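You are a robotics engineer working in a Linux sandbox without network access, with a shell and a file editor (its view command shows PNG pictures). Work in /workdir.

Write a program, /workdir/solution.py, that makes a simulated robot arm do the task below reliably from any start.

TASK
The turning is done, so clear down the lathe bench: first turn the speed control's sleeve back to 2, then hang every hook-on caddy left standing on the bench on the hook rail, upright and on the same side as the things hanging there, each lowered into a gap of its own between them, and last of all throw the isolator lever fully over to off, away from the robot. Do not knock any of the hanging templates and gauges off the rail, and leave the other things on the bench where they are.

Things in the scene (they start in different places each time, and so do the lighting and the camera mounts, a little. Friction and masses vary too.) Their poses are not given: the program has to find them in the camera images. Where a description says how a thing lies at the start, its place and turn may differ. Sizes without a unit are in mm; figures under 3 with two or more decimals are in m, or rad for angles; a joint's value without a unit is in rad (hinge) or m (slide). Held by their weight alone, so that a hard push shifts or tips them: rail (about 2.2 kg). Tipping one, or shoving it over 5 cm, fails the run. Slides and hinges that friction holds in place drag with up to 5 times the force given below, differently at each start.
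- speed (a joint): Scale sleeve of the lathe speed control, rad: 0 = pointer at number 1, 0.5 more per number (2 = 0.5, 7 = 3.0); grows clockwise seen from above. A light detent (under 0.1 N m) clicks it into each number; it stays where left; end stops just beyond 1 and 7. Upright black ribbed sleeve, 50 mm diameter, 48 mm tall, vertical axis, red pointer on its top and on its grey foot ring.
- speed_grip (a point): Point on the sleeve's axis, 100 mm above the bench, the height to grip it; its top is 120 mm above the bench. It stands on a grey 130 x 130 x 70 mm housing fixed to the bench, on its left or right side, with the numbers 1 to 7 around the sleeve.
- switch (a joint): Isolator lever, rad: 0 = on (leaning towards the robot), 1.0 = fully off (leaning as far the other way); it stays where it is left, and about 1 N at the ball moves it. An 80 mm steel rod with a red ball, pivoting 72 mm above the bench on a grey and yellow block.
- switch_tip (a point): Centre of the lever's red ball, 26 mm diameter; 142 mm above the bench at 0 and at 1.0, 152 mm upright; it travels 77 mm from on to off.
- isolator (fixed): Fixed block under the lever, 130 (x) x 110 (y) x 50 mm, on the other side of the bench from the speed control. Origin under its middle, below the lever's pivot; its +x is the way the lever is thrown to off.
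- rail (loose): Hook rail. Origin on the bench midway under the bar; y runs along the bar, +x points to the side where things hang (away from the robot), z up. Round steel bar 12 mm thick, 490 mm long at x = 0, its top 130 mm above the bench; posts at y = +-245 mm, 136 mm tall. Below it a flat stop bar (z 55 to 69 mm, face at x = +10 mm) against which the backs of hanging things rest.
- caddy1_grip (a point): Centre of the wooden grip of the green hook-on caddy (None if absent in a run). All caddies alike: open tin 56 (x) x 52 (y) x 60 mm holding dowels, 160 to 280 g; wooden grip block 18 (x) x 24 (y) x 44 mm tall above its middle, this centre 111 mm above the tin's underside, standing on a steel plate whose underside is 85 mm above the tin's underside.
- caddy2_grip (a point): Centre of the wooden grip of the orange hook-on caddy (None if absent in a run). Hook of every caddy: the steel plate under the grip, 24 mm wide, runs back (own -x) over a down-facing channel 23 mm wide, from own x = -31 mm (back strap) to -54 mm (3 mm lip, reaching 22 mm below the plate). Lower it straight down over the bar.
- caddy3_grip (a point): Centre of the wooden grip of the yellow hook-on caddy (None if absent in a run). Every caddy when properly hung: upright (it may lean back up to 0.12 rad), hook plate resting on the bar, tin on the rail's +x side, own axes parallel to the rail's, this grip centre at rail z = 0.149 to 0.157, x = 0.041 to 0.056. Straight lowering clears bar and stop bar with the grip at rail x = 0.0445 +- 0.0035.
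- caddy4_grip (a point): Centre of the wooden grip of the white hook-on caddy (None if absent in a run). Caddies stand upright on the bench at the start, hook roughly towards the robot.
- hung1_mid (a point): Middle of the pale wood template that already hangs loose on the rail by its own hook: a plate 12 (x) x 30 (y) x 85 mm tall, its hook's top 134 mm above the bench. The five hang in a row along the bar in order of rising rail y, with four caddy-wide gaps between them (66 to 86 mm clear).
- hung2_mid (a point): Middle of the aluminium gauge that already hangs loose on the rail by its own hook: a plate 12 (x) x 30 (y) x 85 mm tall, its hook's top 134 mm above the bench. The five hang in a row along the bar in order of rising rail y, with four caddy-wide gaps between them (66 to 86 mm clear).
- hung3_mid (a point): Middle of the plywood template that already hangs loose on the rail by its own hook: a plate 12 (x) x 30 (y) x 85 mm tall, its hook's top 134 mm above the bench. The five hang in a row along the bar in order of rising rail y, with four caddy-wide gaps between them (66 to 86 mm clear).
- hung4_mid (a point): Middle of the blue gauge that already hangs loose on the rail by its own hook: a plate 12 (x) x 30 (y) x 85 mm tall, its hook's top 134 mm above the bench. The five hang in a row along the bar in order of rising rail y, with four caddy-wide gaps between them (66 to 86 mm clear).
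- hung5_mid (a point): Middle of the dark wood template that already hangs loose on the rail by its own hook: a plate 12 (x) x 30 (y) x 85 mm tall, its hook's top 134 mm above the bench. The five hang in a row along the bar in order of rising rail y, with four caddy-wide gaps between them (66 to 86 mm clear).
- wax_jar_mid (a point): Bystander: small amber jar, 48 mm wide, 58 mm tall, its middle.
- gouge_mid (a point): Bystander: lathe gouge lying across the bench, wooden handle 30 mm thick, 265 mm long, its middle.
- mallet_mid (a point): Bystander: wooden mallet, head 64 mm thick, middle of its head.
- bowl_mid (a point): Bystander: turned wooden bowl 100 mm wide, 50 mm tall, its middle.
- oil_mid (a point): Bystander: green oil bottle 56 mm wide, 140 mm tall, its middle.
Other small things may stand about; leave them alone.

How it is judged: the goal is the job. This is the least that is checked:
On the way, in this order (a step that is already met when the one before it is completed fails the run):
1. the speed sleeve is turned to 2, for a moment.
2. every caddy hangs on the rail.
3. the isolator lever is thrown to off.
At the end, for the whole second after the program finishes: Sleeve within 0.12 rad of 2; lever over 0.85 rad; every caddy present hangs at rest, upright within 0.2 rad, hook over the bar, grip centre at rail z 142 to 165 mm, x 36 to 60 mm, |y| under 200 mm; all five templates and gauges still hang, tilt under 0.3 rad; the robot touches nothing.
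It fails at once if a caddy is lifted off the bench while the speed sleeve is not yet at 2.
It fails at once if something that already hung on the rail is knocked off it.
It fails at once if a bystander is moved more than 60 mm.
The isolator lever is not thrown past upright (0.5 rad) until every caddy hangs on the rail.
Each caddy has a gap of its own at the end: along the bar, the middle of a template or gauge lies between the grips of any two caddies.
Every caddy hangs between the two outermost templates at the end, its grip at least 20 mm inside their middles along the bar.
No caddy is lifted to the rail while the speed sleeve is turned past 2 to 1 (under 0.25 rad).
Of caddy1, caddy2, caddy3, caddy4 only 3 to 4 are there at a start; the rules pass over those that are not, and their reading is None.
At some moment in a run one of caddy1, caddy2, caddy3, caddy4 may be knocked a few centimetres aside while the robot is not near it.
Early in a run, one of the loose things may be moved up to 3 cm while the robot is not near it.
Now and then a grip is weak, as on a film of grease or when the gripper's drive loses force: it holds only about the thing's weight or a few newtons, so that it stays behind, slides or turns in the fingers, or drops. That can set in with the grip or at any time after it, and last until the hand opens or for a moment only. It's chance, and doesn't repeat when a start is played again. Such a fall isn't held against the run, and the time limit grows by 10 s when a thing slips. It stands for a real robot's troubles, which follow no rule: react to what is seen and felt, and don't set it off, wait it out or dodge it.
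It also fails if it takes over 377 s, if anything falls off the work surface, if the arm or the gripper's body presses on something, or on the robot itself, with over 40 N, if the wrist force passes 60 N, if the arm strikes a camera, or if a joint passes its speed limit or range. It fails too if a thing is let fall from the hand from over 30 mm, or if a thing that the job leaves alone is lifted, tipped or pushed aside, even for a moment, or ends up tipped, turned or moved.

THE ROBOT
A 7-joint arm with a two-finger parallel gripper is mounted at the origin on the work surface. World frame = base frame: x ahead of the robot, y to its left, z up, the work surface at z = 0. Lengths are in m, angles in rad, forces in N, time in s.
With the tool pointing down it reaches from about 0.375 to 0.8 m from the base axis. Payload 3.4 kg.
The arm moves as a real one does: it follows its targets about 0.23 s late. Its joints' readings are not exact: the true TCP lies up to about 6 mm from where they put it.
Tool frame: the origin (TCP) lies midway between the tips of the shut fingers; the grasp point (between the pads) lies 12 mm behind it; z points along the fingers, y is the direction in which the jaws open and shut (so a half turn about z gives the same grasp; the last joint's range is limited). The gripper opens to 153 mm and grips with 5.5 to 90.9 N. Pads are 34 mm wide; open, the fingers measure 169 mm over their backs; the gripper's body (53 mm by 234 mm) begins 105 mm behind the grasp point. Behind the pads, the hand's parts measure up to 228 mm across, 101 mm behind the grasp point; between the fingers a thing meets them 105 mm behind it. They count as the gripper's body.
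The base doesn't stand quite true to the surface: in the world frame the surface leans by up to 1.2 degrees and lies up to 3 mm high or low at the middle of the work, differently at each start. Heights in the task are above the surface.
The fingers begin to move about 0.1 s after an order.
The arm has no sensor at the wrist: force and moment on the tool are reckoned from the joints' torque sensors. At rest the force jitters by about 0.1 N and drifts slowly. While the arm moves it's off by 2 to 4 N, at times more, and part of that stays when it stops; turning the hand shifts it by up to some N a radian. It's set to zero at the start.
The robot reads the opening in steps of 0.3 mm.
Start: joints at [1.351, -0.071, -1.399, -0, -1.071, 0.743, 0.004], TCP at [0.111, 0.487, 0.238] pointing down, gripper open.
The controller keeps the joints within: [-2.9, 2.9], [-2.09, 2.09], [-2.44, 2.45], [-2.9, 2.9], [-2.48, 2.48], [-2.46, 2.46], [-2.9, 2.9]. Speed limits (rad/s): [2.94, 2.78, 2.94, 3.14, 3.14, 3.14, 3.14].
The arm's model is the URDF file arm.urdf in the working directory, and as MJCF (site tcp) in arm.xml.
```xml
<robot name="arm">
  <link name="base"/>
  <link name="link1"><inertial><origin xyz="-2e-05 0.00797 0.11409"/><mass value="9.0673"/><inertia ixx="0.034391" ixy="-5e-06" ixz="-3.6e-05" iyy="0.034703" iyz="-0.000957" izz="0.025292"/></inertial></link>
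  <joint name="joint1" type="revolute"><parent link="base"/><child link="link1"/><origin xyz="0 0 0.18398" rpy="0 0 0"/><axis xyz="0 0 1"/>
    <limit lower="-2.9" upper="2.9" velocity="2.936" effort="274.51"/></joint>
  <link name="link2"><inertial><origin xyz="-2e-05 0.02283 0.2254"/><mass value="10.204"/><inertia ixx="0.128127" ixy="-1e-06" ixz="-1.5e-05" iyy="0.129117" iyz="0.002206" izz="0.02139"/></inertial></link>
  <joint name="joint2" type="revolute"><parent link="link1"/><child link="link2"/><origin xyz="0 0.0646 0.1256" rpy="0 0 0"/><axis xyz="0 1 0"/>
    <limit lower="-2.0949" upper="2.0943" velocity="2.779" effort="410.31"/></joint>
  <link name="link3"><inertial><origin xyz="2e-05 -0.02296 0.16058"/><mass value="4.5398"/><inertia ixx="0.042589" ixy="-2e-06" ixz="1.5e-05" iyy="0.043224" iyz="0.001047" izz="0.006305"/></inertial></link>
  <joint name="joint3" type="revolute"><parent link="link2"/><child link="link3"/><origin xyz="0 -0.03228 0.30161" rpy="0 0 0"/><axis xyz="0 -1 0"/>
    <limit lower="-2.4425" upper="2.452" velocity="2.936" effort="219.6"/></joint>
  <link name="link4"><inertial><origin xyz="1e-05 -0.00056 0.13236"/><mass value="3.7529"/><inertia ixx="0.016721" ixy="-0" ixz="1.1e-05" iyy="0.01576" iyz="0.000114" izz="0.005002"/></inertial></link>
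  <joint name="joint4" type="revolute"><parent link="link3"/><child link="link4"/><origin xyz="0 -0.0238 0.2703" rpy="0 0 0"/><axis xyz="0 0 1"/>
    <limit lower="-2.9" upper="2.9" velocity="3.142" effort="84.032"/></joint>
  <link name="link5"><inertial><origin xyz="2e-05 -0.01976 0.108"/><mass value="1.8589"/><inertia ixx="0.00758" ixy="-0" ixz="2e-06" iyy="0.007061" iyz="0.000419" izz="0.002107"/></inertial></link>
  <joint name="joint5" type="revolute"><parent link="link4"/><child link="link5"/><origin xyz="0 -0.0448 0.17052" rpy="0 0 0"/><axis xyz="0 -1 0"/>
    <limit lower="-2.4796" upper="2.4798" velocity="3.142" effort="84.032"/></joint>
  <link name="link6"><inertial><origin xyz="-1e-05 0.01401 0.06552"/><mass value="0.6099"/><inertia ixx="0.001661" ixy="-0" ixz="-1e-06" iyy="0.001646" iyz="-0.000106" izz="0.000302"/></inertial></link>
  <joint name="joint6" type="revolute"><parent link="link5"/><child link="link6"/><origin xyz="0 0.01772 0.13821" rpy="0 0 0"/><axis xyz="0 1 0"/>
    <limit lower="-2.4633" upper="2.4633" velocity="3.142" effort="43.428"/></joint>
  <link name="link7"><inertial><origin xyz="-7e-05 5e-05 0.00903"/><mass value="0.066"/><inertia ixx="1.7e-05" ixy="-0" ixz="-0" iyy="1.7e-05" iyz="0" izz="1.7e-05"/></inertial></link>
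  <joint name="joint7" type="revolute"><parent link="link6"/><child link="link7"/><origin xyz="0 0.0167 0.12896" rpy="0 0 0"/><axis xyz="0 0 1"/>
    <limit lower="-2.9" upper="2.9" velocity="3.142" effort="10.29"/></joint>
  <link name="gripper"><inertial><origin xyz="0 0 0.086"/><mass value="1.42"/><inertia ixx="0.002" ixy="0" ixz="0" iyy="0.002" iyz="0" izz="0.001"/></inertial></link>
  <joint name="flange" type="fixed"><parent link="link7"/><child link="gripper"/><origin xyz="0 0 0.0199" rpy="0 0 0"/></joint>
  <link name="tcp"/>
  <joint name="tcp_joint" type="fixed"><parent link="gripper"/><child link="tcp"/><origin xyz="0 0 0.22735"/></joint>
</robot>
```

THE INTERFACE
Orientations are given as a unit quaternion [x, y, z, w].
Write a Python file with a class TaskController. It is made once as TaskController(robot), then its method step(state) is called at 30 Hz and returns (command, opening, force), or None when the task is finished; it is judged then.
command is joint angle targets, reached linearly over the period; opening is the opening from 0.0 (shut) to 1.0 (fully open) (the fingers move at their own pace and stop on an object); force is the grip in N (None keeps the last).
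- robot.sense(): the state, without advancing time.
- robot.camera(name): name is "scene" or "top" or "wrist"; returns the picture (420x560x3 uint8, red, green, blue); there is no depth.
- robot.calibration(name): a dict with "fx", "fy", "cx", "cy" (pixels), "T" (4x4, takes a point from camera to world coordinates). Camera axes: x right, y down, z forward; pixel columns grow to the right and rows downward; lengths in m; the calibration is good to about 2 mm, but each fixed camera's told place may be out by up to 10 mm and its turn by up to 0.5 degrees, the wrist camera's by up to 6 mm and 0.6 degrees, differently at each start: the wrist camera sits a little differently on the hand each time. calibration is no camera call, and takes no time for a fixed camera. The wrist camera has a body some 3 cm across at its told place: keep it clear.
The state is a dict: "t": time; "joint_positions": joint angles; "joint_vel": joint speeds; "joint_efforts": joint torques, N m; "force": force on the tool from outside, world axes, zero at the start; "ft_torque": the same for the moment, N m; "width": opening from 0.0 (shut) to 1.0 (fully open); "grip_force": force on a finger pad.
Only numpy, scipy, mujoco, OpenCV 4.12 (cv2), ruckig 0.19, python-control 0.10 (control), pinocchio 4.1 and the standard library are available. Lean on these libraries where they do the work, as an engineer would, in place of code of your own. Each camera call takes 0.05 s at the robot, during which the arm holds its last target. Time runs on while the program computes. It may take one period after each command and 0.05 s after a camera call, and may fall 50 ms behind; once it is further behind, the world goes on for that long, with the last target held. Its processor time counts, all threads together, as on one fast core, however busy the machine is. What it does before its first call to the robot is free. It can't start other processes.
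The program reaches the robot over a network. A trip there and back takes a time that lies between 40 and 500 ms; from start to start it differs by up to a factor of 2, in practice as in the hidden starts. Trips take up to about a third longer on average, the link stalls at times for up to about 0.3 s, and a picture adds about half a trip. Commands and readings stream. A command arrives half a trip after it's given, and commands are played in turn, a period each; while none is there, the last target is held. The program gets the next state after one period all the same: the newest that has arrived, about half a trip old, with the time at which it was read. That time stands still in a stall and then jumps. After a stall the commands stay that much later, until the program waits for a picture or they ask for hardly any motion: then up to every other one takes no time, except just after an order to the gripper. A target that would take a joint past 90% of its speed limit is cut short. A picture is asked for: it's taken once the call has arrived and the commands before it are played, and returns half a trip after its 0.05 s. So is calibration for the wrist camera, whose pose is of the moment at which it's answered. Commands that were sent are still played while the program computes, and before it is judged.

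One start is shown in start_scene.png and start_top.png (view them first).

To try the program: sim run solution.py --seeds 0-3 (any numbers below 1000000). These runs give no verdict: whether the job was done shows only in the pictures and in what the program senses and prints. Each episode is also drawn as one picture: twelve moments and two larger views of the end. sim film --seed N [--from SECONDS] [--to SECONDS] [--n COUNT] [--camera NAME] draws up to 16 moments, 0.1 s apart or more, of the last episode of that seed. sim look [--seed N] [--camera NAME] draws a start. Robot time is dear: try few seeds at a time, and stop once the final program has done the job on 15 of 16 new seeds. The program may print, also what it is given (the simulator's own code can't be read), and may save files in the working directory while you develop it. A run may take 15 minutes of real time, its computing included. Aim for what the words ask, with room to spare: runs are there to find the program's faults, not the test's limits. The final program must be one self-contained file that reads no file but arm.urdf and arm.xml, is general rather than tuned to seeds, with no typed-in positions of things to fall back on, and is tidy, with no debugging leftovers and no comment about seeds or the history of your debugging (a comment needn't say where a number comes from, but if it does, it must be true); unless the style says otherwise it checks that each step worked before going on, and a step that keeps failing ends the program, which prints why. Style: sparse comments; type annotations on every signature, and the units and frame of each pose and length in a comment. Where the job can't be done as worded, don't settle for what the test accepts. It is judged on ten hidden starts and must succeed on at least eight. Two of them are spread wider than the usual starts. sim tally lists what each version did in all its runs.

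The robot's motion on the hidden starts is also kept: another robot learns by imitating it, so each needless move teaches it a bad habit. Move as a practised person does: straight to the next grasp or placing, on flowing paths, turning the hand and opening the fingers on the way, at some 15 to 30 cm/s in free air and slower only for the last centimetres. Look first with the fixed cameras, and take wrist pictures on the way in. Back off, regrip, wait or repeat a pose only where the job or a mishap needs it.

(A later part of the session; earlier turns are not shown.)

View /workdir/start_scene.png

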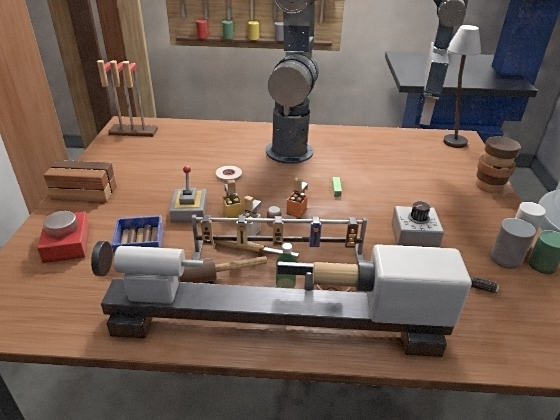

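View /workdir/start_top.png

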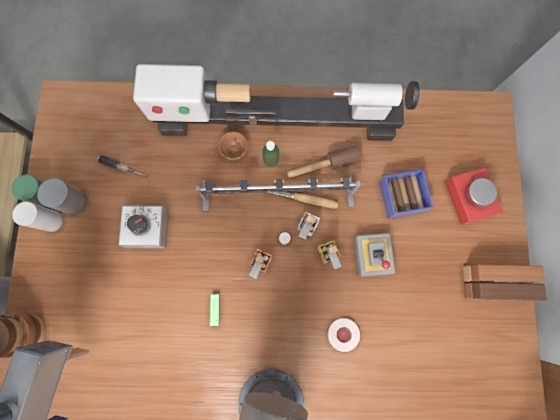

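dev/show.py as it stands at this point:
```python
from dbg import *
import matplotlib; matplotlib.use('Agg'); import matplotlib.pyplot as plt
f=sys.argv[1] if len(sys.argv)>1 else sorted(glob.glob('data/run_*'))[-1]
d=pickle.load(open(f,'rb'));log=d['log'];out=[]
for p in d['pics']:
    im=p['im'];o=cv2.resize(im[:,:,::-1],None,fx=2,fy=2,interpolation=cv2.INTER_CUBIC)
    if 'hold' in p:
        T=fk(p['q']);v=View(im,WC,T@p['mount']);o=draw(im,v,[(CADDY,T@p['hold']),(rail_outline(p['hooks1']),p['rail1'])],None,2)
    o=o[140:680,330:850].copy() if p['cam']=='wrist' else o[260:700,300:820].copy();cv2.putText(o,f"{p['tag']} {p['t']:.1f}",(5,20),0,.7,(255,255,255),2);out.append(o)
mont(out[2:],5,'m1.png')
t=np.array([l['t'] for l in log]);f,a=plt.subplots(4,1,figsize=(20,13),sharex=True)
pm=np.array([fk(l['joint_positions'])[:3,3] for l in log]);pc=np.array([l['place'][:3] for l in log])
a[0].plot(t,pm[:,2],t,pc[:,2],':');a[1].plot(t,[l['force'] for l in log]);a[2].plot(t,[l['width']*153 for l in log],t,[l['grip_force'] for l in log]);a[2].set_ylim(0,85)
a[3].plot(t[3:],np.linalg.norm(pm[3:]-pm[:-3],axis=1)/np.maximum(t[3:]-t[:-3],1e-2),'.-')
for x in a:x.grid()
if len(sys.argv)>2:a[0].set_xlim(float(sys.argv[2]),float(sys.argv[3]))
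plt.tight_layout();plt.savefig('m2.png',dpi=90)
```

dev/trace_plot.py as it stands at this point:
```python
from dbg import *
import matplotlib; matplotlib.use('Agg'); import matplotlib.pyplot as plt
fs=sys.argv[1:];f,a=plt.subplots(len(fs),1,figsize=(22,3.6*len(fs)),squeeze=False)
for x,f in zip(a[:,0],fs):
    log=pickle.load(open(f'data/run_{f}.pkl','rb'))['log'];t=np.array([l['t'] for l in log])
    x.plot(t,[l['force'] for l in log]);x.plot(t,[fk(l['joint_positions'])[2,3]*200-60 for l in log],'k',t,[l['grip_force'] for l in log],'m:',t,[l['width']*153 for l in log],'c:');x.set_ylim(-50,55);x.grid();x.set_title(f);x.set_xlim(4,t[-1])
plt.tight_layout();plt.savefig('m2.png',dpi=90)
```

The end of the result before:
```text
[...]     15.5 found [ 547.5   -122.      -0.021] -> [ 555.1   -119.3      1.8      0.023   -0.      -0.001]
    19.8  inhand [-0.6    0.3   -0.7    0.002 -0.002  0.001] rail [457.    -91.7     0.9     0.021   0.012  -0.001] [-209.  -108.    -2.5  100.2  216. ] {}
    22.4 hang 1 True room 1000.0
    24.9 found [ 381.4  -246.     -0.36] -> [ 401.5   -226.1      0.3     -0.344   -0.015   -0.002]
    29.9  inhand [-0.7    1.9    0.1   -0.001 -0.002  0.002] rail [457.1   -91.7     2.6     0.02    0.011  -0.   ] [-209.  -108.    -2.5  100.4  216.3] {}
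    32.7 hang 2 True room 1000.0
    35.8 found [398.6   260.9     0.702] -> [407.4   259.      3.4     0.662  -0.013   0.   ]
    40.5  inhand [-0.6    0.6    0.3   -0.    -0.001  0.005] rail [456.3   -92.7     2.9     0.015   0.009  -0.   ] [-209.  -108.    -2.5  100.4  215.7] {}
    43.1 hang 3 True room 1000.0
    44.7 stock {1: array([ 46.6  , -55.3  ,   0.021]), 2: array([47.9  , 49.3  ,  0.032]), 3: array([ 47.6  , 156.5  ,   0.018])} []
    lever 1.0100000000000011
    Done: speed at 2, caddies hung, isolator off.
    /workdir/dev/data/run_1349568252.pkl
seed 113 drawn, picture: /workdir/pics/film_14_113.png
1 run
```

```bash
cd /workdir/dev; python show.py data/run_1351333013.pkl; python trace_plot.py 1348626088 1351333013 1339759579 1349568252
```

View /workdir/dev/m2.png

View /workdir/dev/m1.png

View /workdir/pics/film_14_113.png

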